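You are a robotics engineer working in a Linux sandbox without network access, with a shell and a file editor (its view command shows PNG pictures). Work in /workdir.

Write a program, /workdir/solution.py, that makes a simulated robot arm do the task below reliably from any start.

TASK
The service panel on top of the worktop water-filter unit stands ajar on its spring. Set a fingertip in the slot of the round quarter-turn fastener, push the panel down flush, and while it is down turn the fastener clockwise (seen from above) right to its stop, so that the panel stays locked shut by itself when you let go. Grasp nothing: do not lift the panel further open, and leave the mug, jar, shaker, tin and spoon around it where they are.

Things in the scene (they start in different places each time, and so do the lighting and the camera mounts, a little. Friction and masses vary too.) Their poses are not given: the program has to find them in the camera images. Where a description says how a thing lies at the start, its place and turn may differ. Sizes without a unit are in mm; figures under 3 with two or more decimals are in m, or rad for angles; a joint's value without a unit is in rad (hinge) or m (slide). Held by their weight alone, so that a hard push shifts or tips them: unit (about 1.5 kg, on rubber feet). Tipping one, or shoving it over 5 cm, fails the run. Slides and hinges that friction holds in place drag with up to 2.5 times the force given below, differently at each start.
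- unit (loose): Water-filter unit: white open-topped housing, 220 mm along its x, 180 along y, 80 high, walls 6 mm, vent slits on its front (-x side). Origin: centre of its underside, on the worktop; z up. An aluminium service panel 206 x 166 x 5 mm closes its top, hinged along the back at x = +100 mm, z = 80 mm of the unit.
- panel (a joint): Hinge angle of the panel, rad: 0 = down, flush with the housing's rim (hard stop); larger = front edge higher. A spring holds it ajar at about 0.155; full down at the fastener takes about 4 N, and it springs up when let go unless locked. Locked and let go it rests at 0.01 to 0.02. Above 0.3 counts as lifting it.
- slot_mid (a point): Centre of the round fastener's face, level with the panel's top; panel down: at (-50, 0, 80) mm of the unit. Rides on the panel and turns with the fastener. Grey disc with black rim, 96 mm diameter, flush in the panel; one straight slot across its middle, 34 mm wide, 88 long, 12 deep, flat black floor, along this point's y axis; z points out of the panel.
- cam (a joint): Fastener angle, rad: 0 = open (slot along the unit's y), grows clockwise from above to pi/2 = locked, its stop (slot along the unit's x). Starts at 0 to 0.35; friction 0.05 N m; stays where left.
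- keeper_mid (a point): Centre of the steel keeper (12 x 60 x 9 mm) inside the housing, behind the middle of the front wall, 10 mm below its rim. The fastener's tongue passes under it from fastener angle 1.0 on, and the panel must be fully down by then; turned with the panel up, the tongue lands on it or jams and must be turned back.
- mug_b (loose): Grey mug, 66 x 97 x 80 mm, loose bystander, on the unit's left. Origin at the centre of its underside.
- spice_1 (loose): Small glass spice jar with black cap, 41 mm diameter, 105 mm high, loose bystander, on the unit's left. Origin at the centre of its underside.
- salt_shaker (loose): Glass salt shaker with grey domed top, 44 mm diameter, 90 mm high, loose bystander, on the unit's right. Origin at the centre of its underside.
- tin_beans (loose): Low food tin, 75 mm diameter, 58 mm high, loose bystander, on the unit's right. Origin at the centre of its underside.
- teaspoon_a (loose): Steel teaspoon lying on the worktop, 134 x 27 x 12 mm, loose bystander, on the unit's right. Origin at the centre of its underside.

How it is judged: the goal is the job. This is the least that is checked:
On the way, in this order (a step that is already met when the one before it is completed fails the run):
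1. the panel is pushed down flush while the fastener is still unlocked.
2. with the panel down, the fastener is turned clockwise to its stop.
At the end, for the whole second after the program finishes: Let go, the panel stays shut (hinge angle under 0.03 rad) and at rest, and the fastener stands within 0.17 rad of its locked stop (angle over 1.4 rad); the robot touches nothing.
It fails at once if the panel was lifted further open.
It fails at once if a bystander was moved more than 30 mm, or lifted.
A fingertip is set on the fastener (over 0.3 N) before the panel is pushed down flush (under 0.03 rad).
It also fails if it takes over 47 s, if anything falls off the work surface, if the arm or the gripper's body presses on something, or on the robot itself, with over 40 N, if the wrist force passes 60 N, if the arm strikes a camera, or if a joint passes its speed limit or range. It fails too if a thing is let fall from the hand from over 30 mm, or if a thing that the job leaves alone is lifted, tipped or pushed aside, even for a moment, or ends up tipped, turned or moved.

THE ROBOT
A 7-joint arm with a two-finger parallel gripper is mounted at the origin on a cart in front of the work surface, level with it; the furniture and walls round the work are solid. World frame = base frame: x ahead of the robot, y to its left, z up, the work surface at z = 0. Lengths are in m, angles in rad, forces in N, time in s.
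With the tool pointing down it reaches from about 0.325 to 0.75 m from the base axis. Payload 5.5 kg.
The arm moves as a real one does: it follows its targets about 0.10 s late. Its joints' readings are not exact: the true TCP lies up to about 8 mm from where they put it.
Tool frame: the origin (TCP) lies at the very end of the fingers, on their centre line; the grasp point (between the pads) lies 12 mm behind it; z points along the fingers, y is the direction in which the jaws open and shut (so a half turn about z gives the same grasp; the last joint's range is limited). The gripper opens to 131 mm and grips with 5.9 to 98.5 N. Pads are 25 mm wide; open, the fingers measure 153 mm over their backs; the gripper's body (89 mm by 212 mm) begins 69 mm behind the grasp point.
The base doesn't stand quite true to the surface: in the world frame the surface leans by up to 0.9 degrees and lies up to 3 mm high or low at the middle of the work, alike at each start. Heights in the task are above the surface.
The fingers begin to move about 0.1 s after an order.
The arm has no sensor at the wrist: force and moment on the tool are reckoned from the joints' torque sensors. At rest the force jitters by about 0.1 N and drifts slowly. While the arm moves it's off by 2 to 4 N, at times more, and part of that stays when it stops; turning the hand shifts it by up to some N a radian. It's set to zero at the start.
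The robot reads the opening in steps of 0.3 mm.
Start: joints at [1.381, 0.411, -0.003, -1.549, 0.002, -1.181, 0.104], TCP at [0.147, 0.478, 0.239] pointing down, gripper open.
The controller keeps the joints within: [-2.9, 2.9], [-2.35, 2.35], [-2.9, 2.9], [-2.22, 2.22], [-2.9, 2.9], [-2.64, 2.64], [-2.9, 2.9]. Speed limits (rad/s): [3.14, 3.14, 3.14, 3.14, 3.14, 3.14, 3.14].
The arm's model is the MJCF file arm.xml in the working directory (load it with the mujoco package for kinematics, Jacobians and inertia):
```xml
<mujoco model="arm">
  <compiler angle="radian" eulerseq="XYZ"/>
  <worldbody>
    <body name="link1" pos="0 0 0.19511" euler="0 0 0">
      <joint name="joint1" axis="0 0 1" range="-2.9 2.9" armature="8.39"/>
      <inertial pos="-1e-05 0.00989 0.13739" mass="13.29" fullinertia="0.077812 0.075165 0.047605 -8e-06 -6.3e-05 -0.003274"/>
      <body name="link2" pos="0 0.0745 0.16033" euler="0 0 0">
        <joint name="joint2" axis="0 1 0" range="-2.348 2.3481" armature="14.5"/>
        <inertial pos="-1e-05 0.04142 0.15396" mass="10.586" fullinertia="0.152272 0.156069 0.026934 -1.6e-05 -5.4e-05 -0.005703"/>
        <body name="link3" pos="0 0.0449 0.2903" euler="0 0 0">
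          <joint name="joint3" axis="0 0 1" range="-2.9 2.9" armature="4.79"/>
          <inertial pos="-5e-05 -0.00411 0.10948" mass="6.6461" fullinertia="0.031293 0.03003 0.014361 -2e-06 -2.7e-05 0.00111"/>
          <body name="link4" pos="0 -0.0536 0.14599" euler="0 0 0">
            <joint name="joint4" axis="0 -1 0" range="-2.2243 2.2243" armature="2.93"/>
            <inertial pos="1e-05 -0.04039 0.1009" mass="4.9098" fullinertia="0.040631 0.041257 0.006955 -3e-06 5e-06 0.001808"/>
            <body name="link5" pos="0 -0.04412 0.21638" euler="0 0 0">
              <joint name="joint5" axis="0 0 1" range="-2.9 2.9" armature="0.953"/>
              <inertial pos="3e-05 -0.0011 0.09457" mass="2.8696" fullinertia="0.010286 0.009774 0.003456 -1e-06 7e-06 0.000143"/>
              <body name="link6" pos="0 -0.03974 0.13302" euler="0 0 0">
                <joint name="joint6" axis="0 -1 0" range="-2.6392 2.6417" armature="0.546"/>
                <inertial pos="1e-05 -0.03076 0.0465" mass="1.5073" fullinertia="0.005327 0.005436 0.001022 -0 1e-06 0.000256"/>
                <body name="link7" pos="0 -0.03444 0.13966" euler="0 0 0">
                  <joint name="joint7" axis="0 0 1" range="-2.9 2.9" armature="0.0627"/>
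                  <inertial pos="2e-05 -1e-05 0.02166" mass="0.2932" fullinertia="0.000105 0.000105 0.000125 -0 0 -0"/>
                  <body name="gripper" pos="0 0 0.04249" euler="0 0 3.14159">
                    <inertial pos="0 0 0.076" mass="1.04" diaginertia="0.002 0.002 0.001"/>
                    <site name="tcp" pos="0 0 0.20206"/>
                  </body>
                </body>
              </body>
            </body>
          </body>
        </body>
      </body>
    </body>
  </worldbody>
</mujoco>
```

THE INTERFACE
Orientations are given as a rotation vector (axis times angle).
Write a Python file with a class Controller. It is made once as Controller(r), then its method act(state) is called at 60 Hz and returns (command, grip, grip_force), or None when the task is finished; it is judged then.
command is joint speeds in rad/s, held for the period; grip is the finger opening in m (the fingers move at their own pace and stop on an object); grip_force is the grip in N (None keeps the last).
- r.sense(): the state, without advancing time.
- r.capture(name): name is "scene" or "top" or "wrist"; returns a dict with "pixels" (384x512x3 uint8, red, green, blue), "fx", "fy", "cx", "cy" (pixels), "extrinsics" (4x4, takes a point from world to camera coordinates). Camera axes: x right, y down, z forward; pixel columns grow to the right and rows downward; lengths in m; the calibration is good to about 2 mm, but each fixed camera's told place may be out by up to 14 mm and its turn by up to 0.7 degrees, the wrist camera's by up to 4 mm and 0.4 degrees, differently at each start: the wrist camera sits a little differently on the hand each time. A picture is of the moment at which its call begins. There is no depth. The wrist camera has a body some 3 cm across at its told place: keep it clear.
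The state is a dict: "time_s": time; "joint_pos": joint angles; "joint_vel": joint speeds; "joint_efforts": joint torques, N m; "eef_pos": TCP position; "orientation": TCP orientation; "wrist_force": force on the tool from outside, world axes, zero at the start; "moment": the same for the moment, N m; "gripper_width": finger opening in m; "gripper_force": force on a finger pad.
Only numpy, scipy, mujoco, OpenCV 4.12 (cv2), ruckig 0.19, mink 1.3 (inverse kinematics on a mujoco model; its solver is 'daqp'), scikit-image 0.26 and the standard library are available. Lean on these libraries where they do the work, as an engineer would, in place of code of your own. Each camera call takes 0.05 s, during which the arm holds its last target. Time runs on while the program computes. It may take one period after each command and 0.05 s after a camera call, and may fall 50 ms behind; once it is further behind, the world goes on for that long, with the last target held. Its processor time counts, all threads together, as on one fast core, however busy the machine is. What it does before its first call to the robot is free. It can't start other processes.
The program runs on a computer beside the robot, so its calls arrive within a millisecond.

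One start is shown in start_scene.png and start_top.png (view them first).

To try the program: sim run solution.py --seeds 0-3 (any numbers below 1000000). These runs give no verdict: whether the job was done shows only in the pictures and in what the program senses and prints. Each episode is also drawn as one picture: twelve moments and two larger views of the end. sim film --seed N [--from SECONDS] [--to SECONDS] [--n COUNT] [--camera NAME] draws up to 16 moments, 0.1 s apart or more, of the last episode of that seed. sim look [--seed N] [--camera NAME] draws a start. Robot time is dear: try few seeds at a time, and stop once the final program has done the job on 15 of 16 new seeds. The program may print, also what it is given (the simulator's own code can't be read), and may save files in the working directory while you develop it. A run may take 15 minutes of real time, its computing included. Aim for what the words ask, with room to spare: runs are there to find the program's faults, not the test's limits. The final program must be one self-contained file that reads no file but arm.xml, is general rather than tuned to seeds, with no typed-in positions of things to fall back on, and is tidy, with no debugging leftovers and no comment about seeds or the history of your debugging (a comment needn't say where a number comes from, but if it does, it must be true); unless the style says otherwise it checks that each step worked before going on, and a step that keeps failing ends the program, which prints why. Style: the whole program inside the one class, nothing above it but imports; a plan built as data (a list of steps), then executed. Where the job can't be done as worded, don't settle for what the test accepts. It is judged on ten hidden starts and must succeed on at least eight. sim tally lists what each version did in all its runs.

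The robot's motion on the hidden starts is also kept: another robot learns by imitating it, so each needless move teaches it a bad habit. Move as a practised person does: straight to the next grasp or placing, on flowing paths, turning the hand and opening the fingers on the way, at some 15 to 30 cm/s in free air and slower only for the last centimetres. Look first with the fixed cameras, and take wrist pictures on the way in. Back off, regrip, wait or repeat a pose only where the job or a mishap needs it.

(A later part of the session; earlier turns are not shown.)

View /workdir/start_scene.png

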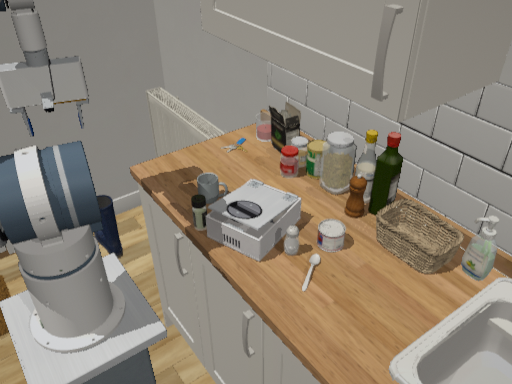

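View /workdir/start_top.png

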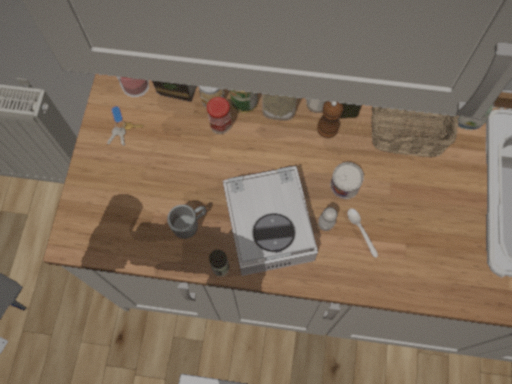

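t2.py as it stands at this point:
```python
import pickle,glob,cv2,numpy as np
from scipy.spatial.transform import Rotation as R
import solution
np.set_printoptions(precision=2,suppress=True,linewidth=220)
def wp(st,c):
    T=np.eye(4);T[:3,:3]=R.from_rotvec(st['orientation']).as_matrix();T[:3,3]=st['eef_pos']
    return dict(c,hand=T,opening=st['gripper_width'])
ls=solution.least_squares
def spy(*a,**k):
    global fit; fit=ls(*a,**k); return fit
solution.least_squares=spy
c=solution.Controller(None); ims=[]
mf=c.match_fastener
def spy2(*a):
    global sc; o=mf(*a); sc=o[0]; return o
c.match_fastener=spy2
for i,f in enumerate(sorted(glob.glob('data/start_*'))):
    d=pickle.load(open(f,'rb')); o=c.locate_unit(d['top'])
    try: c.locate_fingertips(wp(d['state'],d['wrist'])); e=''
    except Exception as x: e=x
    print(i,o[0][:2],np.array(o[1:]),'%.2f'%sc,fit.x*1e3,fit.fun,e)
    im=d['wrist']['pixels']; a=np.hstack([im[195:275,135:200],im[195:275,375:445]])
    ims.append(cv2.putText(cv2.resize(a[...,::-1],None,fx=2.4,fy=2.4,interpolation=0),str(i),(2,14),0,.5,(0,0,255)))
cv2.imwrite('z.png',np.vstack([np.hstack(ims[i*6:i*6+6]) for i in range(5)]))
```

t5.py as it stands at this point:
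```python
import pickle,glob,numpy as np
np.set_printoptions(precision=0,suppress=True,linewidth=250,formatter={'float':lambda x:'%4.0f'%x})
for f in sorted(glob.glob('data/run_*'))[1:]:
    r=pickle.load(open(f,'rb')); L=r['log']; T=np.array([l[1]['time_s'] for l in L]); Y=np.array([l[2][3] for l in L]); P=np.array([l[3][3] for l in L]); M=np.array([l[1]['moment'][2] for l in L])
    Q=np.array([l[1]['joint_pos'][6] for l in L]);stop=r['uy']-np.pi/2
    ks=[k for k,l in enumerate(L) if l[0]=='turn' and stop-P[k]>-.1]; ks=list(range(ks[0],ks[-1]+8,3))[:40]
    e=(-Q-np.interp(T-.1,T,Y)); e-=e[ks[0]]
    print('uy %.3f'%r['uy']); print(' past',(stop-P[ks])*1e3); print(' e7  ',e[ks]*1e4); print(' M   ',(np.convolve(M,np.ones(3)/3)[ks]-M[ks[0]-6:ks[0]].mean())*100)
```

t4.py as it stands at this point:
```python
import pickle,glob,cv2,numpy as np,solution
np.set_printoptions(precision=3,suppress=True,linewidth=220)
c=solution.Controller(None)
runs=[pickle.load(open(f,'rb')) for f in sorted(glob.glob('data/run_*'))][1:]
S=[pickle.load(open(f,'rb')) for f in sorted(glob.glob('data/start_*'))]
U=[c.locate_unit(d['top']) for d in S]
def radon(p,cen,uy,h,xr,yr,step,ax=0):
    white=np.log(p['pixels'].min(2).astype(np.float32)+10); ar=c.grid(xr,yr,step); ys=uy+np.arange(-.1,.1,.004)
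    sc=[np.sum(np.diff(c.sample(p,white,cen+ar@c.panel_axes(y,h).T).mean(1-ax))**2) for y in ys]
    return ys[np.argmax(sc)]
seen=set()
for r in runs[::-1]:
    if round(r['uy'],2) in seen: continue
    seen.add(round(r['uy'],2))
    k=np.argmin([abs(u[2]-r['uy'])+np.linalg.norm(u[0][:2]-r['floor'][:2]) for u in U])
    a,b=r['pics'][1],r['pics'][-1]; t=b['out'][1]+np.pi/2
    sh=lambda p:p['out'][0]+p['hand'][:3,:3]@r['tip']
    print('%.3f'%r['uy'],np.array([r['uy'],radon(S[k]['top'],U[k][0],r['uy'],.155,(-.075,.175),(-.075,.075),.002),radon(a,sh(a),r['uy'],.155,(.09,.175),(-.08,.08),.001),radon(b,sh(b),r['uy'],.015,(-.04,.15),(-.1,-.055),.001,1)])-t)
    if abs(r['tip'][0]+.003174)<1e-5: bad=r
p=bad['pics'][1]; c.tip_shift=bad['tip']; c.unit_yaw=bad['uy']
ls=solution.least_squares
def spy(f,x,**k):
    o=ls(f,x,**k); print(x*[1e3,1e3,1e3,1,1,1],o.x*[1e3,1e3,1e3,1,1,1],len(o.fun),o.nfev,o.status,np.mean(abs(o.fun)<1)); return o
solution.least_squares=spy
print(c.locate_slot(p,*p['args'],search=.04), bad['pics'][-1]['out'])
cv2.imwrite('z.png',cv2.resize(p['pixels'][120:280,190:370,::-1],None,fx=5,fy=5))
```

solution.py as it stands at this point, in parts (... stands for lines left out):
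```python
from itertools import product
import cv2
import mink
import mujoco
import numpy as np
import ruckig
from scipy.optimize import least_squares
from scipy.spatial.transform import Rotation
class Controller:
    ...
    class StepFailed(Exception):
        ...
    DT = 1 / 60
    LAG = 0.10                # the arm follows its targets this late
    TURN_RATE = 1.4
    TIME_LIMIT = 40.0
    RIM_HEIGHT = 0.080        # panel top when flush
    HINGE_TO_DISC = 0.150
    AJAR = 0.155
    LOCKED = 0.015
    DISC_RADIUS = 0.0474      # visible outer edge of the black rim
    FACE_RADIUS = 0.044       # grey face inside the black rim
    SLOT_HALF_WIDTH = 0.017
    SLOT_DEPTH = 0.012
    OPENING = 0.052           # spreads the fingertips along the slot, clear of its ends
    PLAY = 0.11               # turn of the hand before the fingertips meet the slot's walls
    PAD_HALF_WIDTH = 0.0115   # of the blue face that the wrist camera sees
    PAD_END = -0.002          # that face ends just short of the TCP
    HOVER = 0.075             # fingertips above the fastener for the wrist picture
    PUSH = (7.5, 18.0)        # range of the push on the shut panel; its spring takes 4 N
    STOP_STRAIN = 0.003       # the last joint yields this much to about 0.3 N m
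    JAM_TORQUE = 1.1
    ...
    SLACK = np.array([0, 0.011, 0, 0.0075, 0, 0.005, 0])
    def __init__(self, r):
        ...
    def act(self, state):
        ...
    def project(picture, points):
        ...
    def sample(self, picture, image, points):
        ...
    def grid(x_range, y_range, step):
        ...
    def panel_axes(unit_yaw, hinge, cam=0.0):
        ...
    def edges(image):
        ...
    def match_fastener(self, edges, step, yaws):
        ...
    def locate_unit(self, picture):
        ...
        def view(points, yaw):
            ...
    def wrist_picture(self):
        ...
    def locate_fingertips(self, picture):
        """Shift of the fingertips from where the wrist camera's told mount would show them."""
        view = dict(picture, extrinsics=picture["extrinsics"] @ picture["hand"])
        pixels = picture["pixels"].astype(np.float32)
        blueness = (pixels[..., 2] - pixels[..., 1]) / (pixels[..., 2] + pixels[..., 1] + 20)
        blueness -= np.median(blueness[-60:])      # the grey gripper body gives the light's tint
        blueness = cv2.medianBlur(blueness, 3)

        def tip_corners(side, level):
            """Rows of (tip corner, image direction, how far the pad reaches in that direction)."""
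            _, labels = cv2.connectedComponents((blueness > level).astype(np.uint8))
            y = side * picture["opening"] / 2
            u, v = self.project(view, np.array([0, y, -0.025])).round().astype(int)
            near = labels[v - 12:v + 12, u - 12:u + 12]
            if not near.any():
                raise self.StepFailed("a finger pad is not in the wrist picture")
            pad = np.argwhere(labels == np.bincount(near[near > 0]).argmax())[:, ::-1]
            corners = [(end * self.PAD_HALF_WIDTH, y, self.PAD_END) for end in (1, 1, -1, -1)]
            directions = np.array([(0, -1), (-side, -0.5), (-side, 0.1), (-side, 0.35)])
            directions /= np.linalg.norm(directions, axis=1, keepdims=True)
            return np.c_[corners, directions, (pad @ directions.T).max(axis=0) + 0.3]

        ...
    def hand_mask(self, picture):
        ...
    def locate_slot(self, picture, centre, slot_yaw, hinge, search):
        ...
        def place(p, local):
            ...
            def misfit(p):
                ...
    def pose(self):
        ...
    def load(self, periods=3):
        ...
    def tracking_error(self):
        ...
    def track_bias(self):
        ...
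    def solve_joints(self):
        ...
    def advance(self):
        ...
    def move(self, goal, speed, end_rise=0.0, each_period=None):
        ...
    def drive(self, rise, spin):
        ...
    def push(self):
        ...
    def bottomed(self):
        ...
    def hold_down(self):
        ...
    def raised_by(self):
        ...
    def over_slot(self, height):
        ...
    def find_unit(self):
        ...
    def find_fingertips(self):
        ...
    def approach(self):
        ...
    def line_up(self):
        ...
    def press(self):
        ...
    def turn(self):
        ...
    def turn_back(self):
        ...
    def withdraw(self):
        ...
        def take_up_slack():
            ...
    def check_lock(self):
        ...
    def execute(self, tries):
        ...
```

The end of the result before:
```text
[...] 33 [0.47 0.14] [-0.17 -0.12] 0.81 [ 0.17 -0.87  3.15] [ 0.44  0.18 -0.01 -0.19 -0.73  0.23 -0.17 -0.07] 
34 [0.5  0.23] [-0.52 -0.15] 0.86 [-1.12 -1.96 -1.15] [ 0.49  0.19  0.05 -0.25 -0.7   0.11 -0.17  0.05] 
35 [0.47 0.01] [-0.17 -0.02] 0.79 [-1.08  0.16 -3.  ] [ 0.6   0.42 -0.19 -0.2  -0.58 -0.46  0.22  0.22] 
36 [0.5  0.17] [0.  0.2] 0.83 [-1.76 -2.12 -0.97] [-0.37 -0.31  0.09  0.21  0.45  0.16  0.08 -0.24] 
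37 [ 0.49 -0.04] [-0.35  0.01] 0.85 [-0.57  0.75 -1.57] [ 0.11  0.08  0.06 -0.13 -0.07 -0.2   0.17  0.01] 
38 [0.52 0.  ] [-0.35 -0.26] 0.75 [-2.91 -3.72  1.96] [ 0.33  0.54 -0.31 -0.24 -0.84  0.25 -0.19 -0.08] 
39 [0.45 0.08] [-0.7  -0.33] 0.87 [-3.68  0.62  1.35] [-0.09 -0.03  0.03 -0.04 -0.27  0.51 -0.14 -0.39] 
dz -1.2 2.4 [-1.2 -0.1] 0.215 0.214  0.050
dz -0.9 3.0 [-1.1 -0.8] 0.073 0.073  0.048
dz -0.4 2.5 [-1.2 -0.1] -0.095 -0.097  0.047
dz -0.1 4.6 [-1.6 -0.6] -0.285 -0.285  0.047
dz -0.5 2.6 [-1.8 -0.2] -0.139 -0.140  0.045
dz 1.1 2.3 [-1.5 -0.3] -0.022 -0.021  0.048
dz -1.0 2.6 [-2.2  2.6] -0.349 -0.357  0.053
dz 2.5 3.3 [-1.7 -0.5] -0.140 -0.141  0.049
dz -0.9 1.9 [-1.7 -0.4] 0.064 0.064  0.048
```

```bash
cd /workdir; cat > t7.py <<'E'
import pickle,glob,numpy as np,cv2,solution
np.set_printoptions(linewidth=250)
d=pickle.load(open(sorted(glob.glob('data/start_*'))[0],'rb')); px=d['wrist']['pixels'].astype(np.float32)
b=(px[...,2]-px[...,1])/(px[...,2]+px[...,1]+20); print(np.median(b[-60:])); b-=np.median(b[-60:]); b=cv2.medianBlur(b,3)
print((b[208:226,172:192]*100).astype(int)); print((b[208:226,386:406]*100).astype(int))
c=solution.Controller(None)
r=pickle.load(open(sorted(glob.glob('data/run_*'))[-3],'rb'));c.tip_shift=r['tip']; c.unit_yaw=r['uy']; ims=[]
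for p,s,h in((r['pics'][1],.04,.155),(r['pics'][-1],.015,.015)):
    o=c.locate_slot(p,*p['args'],search=s); A=c.panel_axes(c.unit_yaw,h,c.unit_yaw-o[1]); a=np.linspace(0,6.28,60); u=np.c_[np.cos(a),np.sin(a),0*a]
    l=np.c_[0*a+.017,(a-3.14)/80,0*a]
    im=cv2.resize(p['pixels'][...,::-1],None,fx=5,fy=5,interpolation=cv2.INTER_CUBIC)
    for q in c.project(p,np.vstack([u*.044,u*.0474,l,-l])@A.T+o[0]+p['hand'][:3,:3]@r['tip']): cv2.circle(im,tuple(((q+.5)*5).astype(int)),1,(0,0,255),-1)
    ims.append(im[600:1400,950:1800])
cv2.imwrite('z.png',np.hstack(ims))
E
python t7.py
```

View /workdir/z.png

```text
-0.009615385
[[-14 -14 -13 -13 -13 -13 -13 -14 -14 -14 -14 -13 -13 -13 -13 -13 -13 -13 -13 -13]
 [-14 -14 -13 -13 -13 -13 -13 -13 -13 -14 -13 -13 -13 -13 -13 -13 -14 -14 -14 -14]
 [-14 -14 -13 -13 -12 -12 -12 -12 -13 -13 -14 -14 -14 -14 -14 -14 -14 -14 -14 -15]
 [-14 -13 -13  -7  -5  -5  -5  -5  -5  -5 -12 -13 -13 -14 -14 -14 -14 -14 -15 -15]
 [-13 -12  -6  -5  -4  -4  -4  -5  -5  -4  -4 -12 -12 -12 -13 -14 -14 -15 -15 -15]
 [-12  -6  -5  -5  -4  -4  -4  -4  -4  -3  -1   0   0   0  -7 -13 -14 -15 -15 -15]
 [ -6  -4  -4  -4  -4  -4  -4  -4  -4  -1   0   0   0   0   0  -7 -14 -15 -15 -14]
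 [ -4  -4  -4  -4  -4  -4  -4  -4  -2   0   0   0   0   0   0  -5 -14 -14 -14 -14]
 [ -4  -4  -4  -4  -4  -4  -4  -2   0   1   0   0   0   0   0  -3 -13 -14 -14 -14]
 [ -3  -4  -4  -4  -4  -4  -2   0   2   2   1   0   0   0   0  -2 -13 -14 -14 -14]
 [ -3  -3  -3  -3  -3  -3   0   2   2   2   2   0   0   0   0  -1 -13 -14 -14 -14]
 [ -3  -3  -3  -3  -3   0   2   2   2   2   2   1   1   0   0   0 -14 -14 -14 -14]
 [ -3  -3  -3  -3  -1   2   2   2   2   2   2   1   2   2   2   0 -14 -14 -14 -14]
 [ -3  -3  -3  -2   1   2   3   3   3   2   2   2   2   2   2   2 -14 -14 -14 -14]
 [ -3  -3  -2   0   3   3   4   3   3   3   2   2   2   2   2   2 -14 -14 -14 -15]
 [ -2  -2   0   3   4   4   5   4   3   3   3   2   2   2   3   2 -14 -14 -15 -15]
 [ -2  -1   3   5   5   5   5   4   3   3   3   3   3   3   3   3 -14 -14 -15 -15]
 [ -2   3   5   5   5   5   5   4   3   3   3   3   3   3   3   3 -13 -14 -14 -14]]
[[-2 -2 -2 -2 -2 -2 -2 -2 -2 -2 -2 -2 -2 -2 -2 -2 -2 -2 -2 -2]
 [-2 -2 -2 -2 -2 -2 -2 -2 -2 -2 -2 -2 -2 -2 -2 -2 -2 -2 -2 -2]
 [-2 -2 -2 -2 -2 -2 -2 -2 -2 -2 -2 -2 -2 -2 -1 -1 -1 -1 -2 -2]
 [-2 -2 -2 -2 -2 -2 -2 -2 -2 -2 -2 -1  0  0  0  0  0  0  0 -2]
 [-2 -2 -2 -2 -2 -2 -2 -2 -1 -1 -1  2  2  0  0  0  0  0  0  0]
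 [-2 -2 -2 -2 -2 -2 -2 -1  4 13 14 13 12  6  2  0  0  0  0  0]
 [-2 -2 -2 -2 -2 -2 -2  4 13 16 16 14 14 13 13  3  0  0  0  0]
 [-2 -2 -2 -2 -2 -2 -2  4 13 15 15 14 14 15 15 15  6  2  1  0]
 [-2 -2 -2 -2 -2 -2 -2  4 14 15 15 14 15 15 15 15 15 13  7  2]
 [-2 -2 -2 -2 -2 -2  0 10 16 16 13 13 18 18 15 15 15 15 15  9]
 [-2 -2 -2 -2 -2 -2  1 11 16 16 13 13 18 18 15 15 16 16 15 15]
 [-2 -2 -2 -2 -2 -2  2 11 17 17 13 13 18 18 15 15 17 17 15 15]
 [-2 -2 -2 -1 -1 -1  2 11 17 17 14 14 15 15 15 15 17 15 15 15]
 [-2 -2 -2 -2 -1 -1  4 12 16 16 15 15 15 15 15 17 17 15 15 18]
 [-2 -2 -2 -2 -2 -1  5 12 15 15 15 16 16 15 15 18 18 15 15 19]
 [-2 -2 -2 -2 -2 -2  4 13 15 15 15 17 17 14 14 18 18 14 14 17]
 [-2 -2 -2 -2 -2 -2  5 14 15 15 15 18 18 14 14 18 18 14 14 17]
 [-2 -2 -2 -2 -2 -2  5 14 15 14 14 18 18 14 14 17 17 14 14 17]]
```

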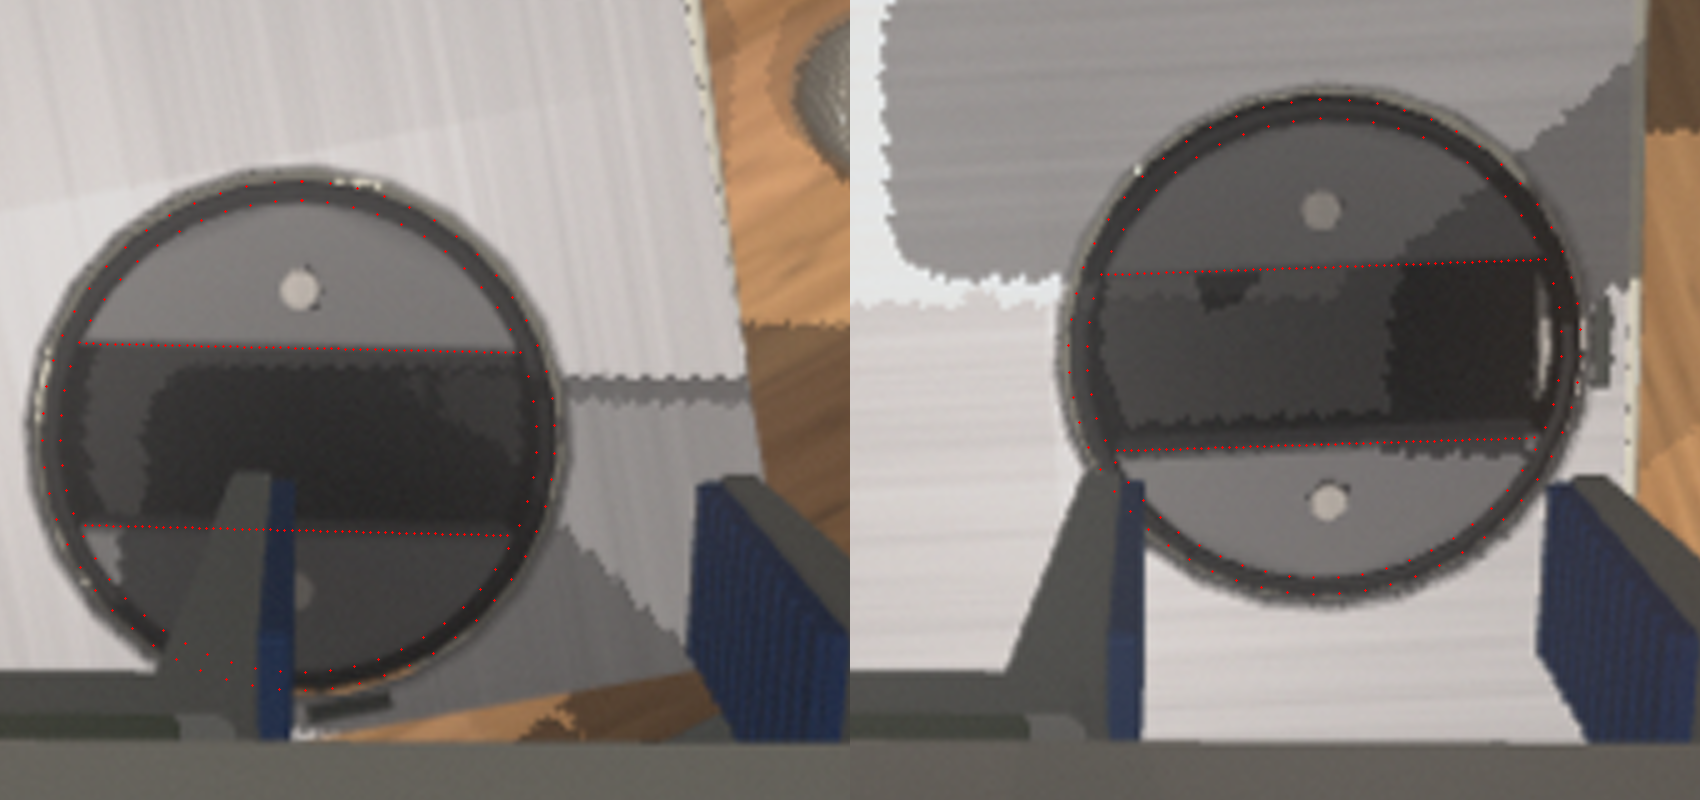

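```bash
cd /workdir; python - <<'E'
s=open('solution.py').read()
i=s.index('        def tip_corners'); j=s.index('            corners = [(end')
s=s[:i]+'''        def blue_patch(image, level, y):
            """Pixels (column, row) of the patch bluer than `level` that holds the pad at tool `y`."""
            _, labels = cv2.connectedComponents((image > level).astype(np.uint8))
            u, v = self.project(view, np.array([0, y, -0.025])).round().astype(int)
            near = labels[v - 12:v + 12, u - 12:u + 12]
            if not near.any():
                raise self.StepFailed("a finger pad is not in the wrist picture")
            return np.argwhere(labels == np.bincount(near[near > 0]).argmax())[:, ::-1]

        def tip_corners(side, level):
            """Rows of (tip corner, image direction, how far the pad reaches in that direction)."""
            y = side * picture["opening"] / 2
            body_row = blue_patch(blueness, 0.05, y)[:, 1].max() - 1
            pad = blue_patch(blueness[:body_row], level, y)
'''+s[j:]
open('solution.py','w').write(s)
E
python t2.py | cut -c1-130 | awk 'NR<4 || /the/'; cat solution.py devtail.py > dev.py; for s in 100 105 106; do sim run dev.py --seeds $s; done | tee o.txt; python summ.py o.txt;  python t5.py | tail -12; sed -i 's/^for r in runs\[::-1\]/for r in runs[::-1][:3]/; /^p=bad/,$d' t4.py; python t4.py
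```

```text
0 [ 0.49 -0.02] [ 0. -0.] 0.82 [-0.4  -0.66 -2.47] [-0.08  0.4  -0.27 -0.13 -0.27  0.19 -0.19 -0.01] 
1 [0.48 0.01] [0.   0.02] 0.85 [-0.96 -0.93 -1.73] [ 0.43  0.52 -0.36 -0.14 -0.74  0.03 -0.14  0.11] 
2 [0.53 0.12] [-0.7 -0.3] 0.83 [ 0.67 -0.55 -1.3 ] [ 0.11  0.03  0.07 -0.11 -0.06 -0.17  0.15  0.01] 
seed 100: ran (9.07 s)
  peaks (forces smoothed over 0.04 s; joint_speed as a share of its limit): {'wrist_N': 24.22, 'joint_speed': 0.45}
  printed:
    locked: panel at about 0.024 rad, fastener at about 1.58 rad
    data/run_1799215707270710198.pkl
seed 100 drawn, picture: /workdir/pics/film_67_100.png
1 run
seed 105: ran (8.48 s)
  peaks (forces smoothed over 0.04 s; joint_speed as a share of its limit): {'wrist_N': 18.23, 'joint_speed': 0.45}
  printed:
    locked: panel at about 0.019 rad, fastener at about 1.55 rad
    data/run_1799215728258347727.pkl
seed 105 drawn, picture: /workdir/pics/film_68_105.png
1 run
seed 106: ran (9.12 s)
  peaks (forces smoothed over 0.04 s; joint_speed as a share of its limit): {'wrist_N': 21.41, 'joint_speed': 0.45}
  printed:
    locked: panel at about 0.016 rad, fastener at about 1.55 rad
    data/run_1799215748902375979.pkl
seed 106 drawn, picture: /workdir/pics/film_69_106.png
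1 run
100 T7.7 tip [-3.2 -1.2 -0.9] zc 69.1 dz 1.0 entry [ 0.2 -0.5] F 14..23 M 0.66 past 0.133 lift 1.8 end [-0.3 -0.1  3.6] cam0 0.22 cam 1.583 t press 1.2 turn 2.1
105 T7.1 tip [ 0.1  2.5 -0.7] zc 68.4 dz 0.6 entry [ 0.5 -1.8] F 10..18 M 0.72 past 0.083 lift 3.1 end [-0.1  0.0  2.8] cam0 0.06 cam 1.553 t press 1.3 turn 1.8
106 T7.8 tip [-0.4 -0.7 -2.5] zc 68.9 dz 1.1 entry [ 0.4  1.1] F 14..20 M 0.83 past 0.097 lift 1.4 end [ 0.5 -0.8  2.4] cam0 0.03 cam 1.552 t press 1.2 turn 1.9
uy -0.317
 past [ -91  -51  -17   12   35   52   63   71   77   84   89   95  101  107  113  119  123  128  132  132]
 e7   [   0   -6  -11  -17  -21  -26  -39  -59  -67  -71  -71  -71  -72  -72  -70  -69  -61  -44  -26   24]
 M    [   3   -0   -4    1   -4    0    2    3    5    8   12   15   17   18   18   15   22   42   62   63]
uy 0.003
 past [ -96  -56  -21    7   30   47   58   67   72   76   81   83]
 e7   [   0   -5  -11  -16  -21  -26  -42  -62  -57  -41  -31   10]
 M    [ -13   -6   -9  -14    8   22   22   29   16   41   54   60]
uy -0.007
 past [ -97  -57  -21    8   32   49   60   68   75   81   86   91   95   96]
 e7   [   0   -5  -11  -16  -21  -20  -33  -50  -60  -63  -56  -41  -25   20]
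 M    [ -15  -15  -14   -3   -2   -2   -2    5   11    8   16   47   69   80]
-0.007 [-0.019 -0.015 -0.003 -0.007]
0.003 [-0.018 -0.018 -0.002 -0.006]
-0.317 [0.012 0.008 0.    0.004]
```

```bash
cd /workdir; sim run solution.py --seeds 200-207 | tee f1.txt | grep -v drawn
```

```text
seed 200: ran (9.02 s, 0.1 s of it while the program computed)
  peaks (forces smoothed over 0.04 s; joint_speed as a share of its limit): {'wrist_N': 23.07, 'joint_speed': 0.45}
  printed:
    locked: panel at about 0.021 rad, fastener at about 1.57 rad
seed 201: ran (9.02 s, 0.13 s of it while the program computed)
  peaks (forces smoothed over 0.04 s; joint_speed as a share of its limit): {'wrist_N': 26.27, 'joint_speed': 0.45}
  printed:
    locked: panel at about 0.022 rad, fastener at about 1.57 rad
seed 202: ran (9.03 s, 0.08 s of it while the program computed)
  peaks (forces smoothed over 0.04 s; joint_speed as a share of its limit): {'wrist_N': 21.02, 'joint_speed': 0.45}
  printed:
    locked: panel at about 0.021 rad, fastener at about 1.57 rad
seed 203: ran (8.74 s, 0.06 s of it while the program computed)
  peaks (forces smoothed over 0.04 s; joint_speed as a share of its limit): {'wrist_N': 18.27, 'joint_speed': 0.45}
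  printed:
    locked: panel at about 0.021 rad, fastener at about 1.56 rad
seed 204: ran (8.8 s, 0.05 s of it while the program computed)
  peaks (forces smoothed over 0.04 s; joint_speed as a share of its limit): {'wrist_N': 22.49, 'joint_speed': 0.45}
  printed:
    locked: panel at about 0.023 rad, fastener at about 1.55 rad
seed 205: ran (8.93 s, 0.05 s of it while the program computed)
  peaks (forces smoothed over 0.04 s; joint_speed as a share of its limit): {'wrist_N': 18.25, 'joint_speed': 0.45}
  printed:
    locked: panel at about 0.021 rad, fastener at about 1.56 rad
seed 206: ran (8.9 s)
  peaks (forces smoothed over 0.04 s; joint_speed as a share of its limit): {'wrist_N': 20.5, 'joint_speed': 0.45}
  printed:
    locked: panel at about 0.025 rad, fastener at about 1.57 rad
seed 207: ran (9.38 s, 0.05 s of it while the program computed)
  peaks (forces smoothed over 0.04 s; joint_speed as a share of its limit): {'wrist_N': 25.77, 'joint_speed': 0.45}
  printed:
    locked: panel at about 0.020 rad, fastener at about 1.58 rad
8 run
```

```bash
cd /workdir; sim run solution.py --seeds 208-215 | tee f2.txt | grep -v drawn; python - <<'E'
import re,cv2,numpy as np
fs=re.findall(r'picture: (\S+)',open('f1.txt').read()+open('f2.txt').read()); print(fs[-1])
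I=[cv2.imread(f) for f in fs]
T=[np.hstack([np.vstack([i[50:200,60:240],i[500:650,960:1140]]),cv2.resize(i[675:1005,50:550],(455,300))]) for i in I]
while len(T)%3: T.append(0*T[0])
cv2.imwrite('z.png',np.vstack([np.hstack(T[k:k+3]) for k in range(0,len(T),3)]))
E
sim tally solution.py; grep -n -i 'debug\|seed' solution.py
```

View /workdir/z.png

```text
seed 208: ran (8.62 s, 0.06 s of it while the program computed)
  peaks (forces smoothed over 0.04 s; joint_speed as a share of its limit): {'wrist_N': 16.83, 'joint_speed': 0.45}
  printed:
    locked: panel at about 0.018 rad, fastener at about 1.57 rad
seed 209: ran (8.85 s, 0.05 s of it while the program computed)
  peaks (forces smoothed over 0.04 s; joint_speed as a share of its limit): {'wrist_N': 24.06, 'joint_speed': 0.45}
  printed:
    locked: panel at about 0.027 rad, fastener at about 1.56 rad
seed 210: ran (9.0 s)
  peaks (forces smoothed over 0.04 s; joint_speed as a share of its limit): {'wrist_N': 24.64, 'joint_speed': 0.45}
  printed:
    locked: panel at about 0.035 rad, fastener at about 1.57 rad
seed 211: ran (9.17 s, 0.05 s of it while the program computed)
  peaks (forces smoothed over 0.04 s; joint_speed as a share of its limit): {'wrist_N': 25.23, 'joint_speed': 0.45}
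  printed:
    locked: panel at about 0.027 rad, fastener at about 1.58 rad
seed 212: ran (8.79 s, 0.06 s of it while the program computed)
  peaks (forces smoothed over 0.04 s; joint_speed as a share of its limit): {'wrist_N': 19.51, 'joint_speed': 0.45}
  printed:
    locked: panel at about 0.036 rad, fastener at about 1.56 rad
seed 213: ran (8.62 s, 0.11 s of it while the program computed)
  peaks (forces smoothed over 0.04 s; joint_speed as a share of its limit): {'wrist_N': 23.75, 'joint_speed': 0.45}
  printed:
    locked: panel at about 0.022 rad, fastener at about 1.58 rad
seed 214: ran (9.1 s, 0.07 s of it while the program computed)
  peaks (forces smoothed over 0.04 s; joint_speed as a share of its limit): {'wrist_N': 26.51, 'joint_speed': 0.45}
  printed:
    locked: panel at about 0.022 rad, fastener at about 1.58 rad
seed 215: ran (9.94 s, 0.11 s of it while the program computed)
  peaks (forces smoothed over 0.04 s; joint_speed as a share of its limit): {'wrist_N': 30.76, 'joint_speed': 0.45}
  printed:
    locked: panel at about 0.020 rad, fastener at about 1.57 rad
8 run
/workdir/pics/film_85_215.png
versions 1-1: 40 runs
version 2, probe2.py: 3 runs, on seeds 0-2; peak wrist force 2 N, highest fall 0 mm, largest shift of a thing to be left alone 0 mm
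version 3, dev.py: 1 runs, on seeds 0; peak wrist force 42 N, highest fall 0 mm, largest shift of a thing to be left alone 0 mm
version 4, dev.py: 3 runs, on seeds 0-2; peak wrist force 32 N, highest fall 0 mm, largest shift of a thing to be left alone 0 mm
version 5, dev.py: 4 runs, on seeds 1-4; peak wrist force 25 N, highest fall 0 mm, largest shift of a thing to be left alone 0 mm
version 6, fault1.py: 1 runs, on seeds 5; peak wrist force 0 N, highest fall 0 mm, largest shift of a thing to be left alone 0 mm
version 7, fault2.py: 1 runs, on seeds 6; peak wrist force 0 N, highest fall 0 mm, largest shift of a thing to be left alone 0 mm
version 8, fault1.py: 1 runs, on seeds 5; peak wrist force 28 N, highest fall 0 mm, largest shift of a thing to be left alone 0 mm
version 9, fault2.py: 1 runs, on seeds 6; peak wrist force 20 N, highest fall 0 mm, largest shift of a thing to be left alone 0 mm
version 10, solution.py: 8 runs, on seeds 100-107; peak wrist force 24 N, highest fall 0 mm, largest shift of a thing to be left alone 0 mm
version 11, dev.py: 3 runs, on seeds 100,102,105; peak wrist force 21 N, highest fall 0 mm, largest shift of a thing to be left alone 0 mm
version 12, dev.py: 3 runs, on seeds 100,105-106; peak wrist force 24 N, highest fall 0 mm, largest shift of a thing to be left alone 0 mm
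version 13, solution.py as it stands: 16 runs, on seeds 200-215; peak wrist force 31 N, highest fall 0 mm, largest shift of a thing to be left alone 0 mm
```

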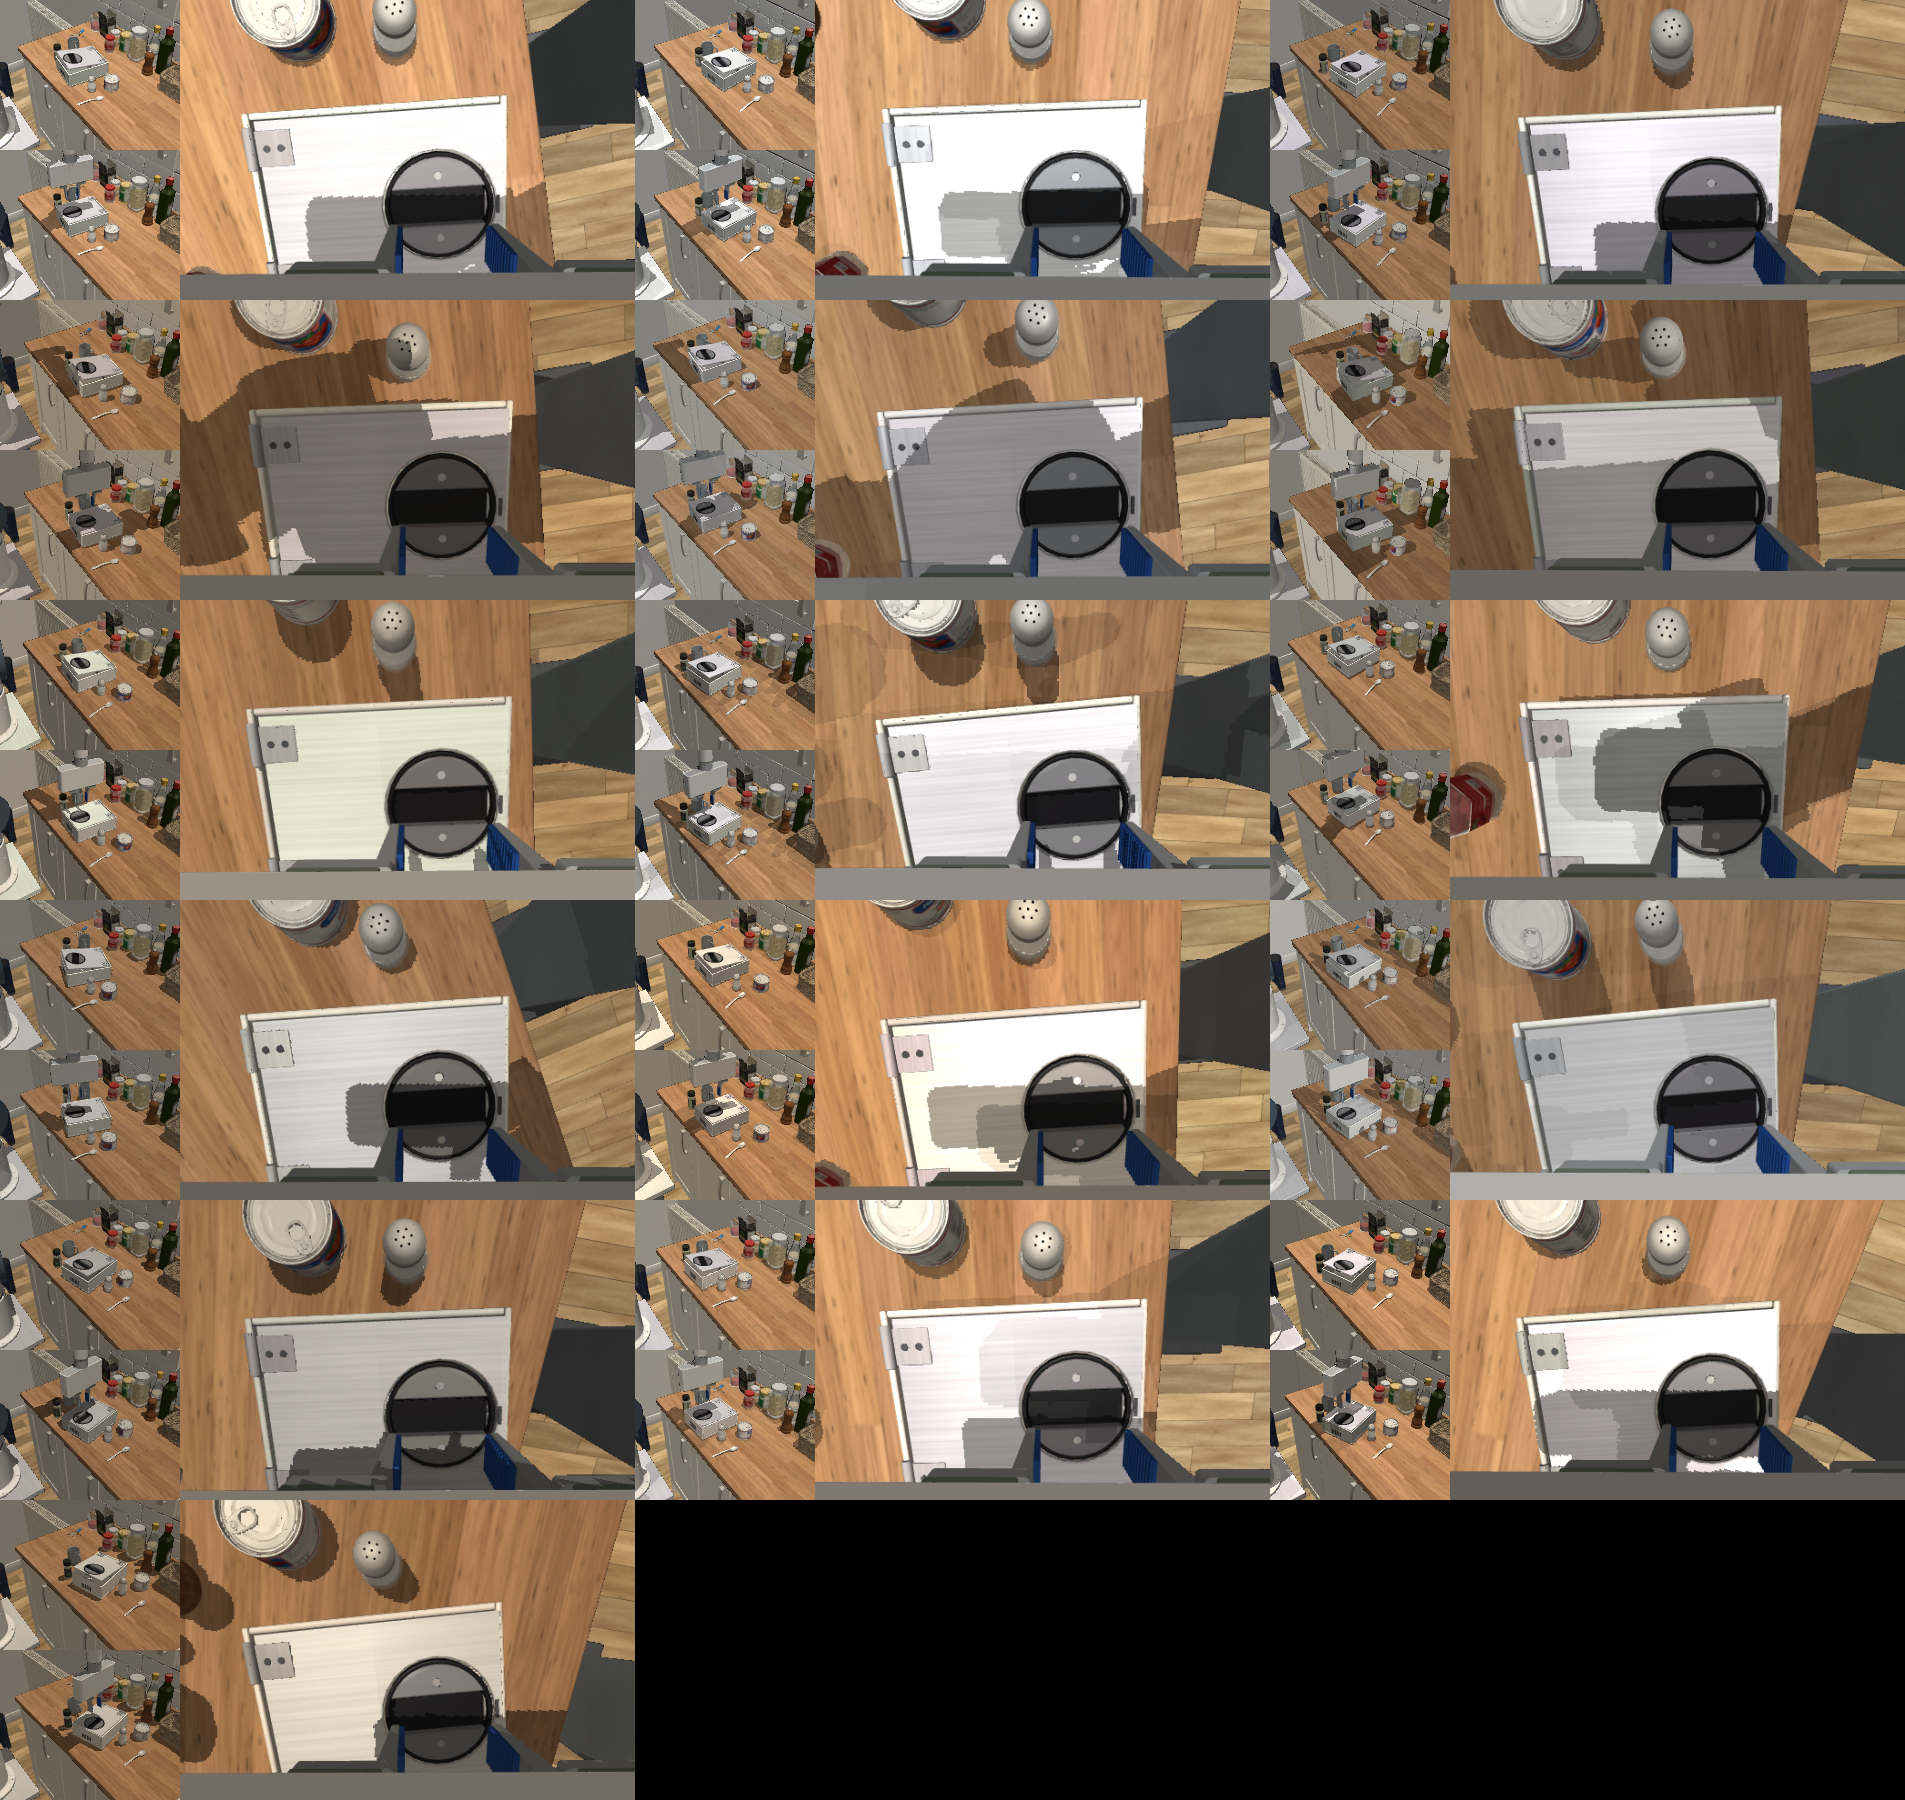

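```bash
cd /workdir; cat solution.py devtail.py > dev.py; for s in 210 212; do sim run dev.py --seeds $s; done > o.txt; python summ.py o.txt; python - <<'E'
import re,cv2,numpy as np
fs=re.findall(r'picture: (\S+)',open('f2.txt').read())
cv2.imwrite('z.png',np.hstack([cv2.resize(cv2.imread(fs[k])[755:835,330:460],None,fx=4,fy=4,interpolation=cv2.INTER_CUBIC) for k in(0,2,4,6)]))
E
mkdir -p dev_files; mv t?.py v*.py p1.py probe*.py fault?.py dev.py devtail.py j.py show.py summ.py *.txt data old old2 tops.png scenes.png w.png z1.png dev_files/; ls
```

View /workdir/z.png

```text
210 T7.7 tip [-2.9  1.2  0.2] zc 68.7 dz 2.3 entry [ 0.1  0.7] F 15..23 M 0.49 past 0.141 lift 2.3 end [-0.1 -1.2  5.2] cam0 0.20 cam 1.570 t press 1.0 turn 2.1
212 T7.4 tip [-4.8 -3.1 -1.1] zc 68.7 dz 1.9 entry [ 0.2  0.3] F 14..18 M 0.53 past 0.099 lift 2.6 end [ 0.8  0.0  5.4] cam0 0.05 cam 1.562 t press 1.0 turn 2.0
arm.xml
dev_files
pics
solution.py
start_scene.png
start_top.png
z.png
```

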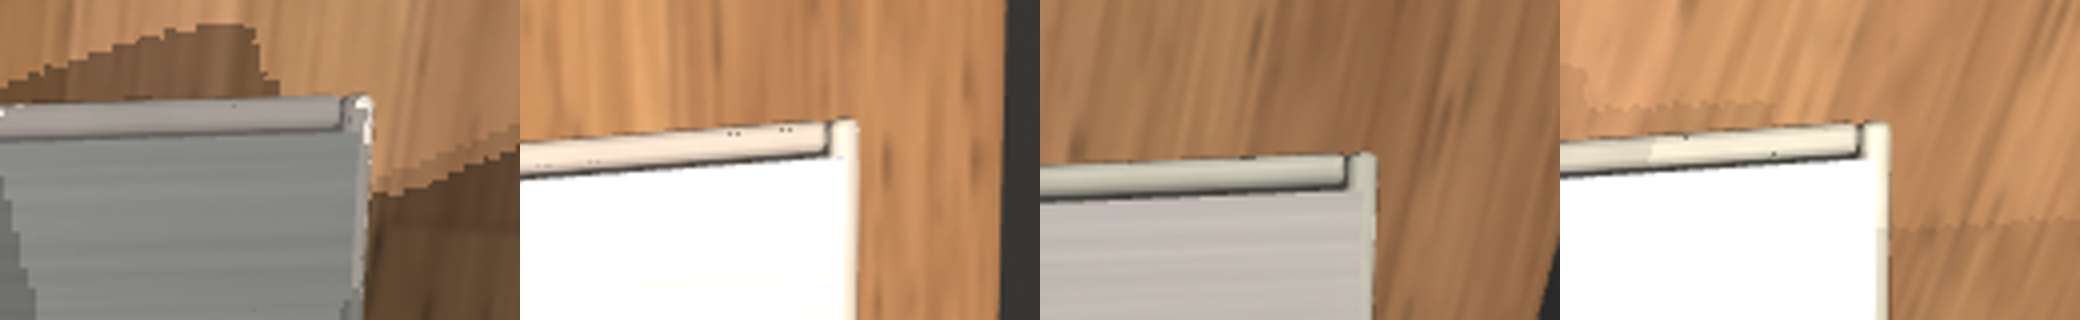

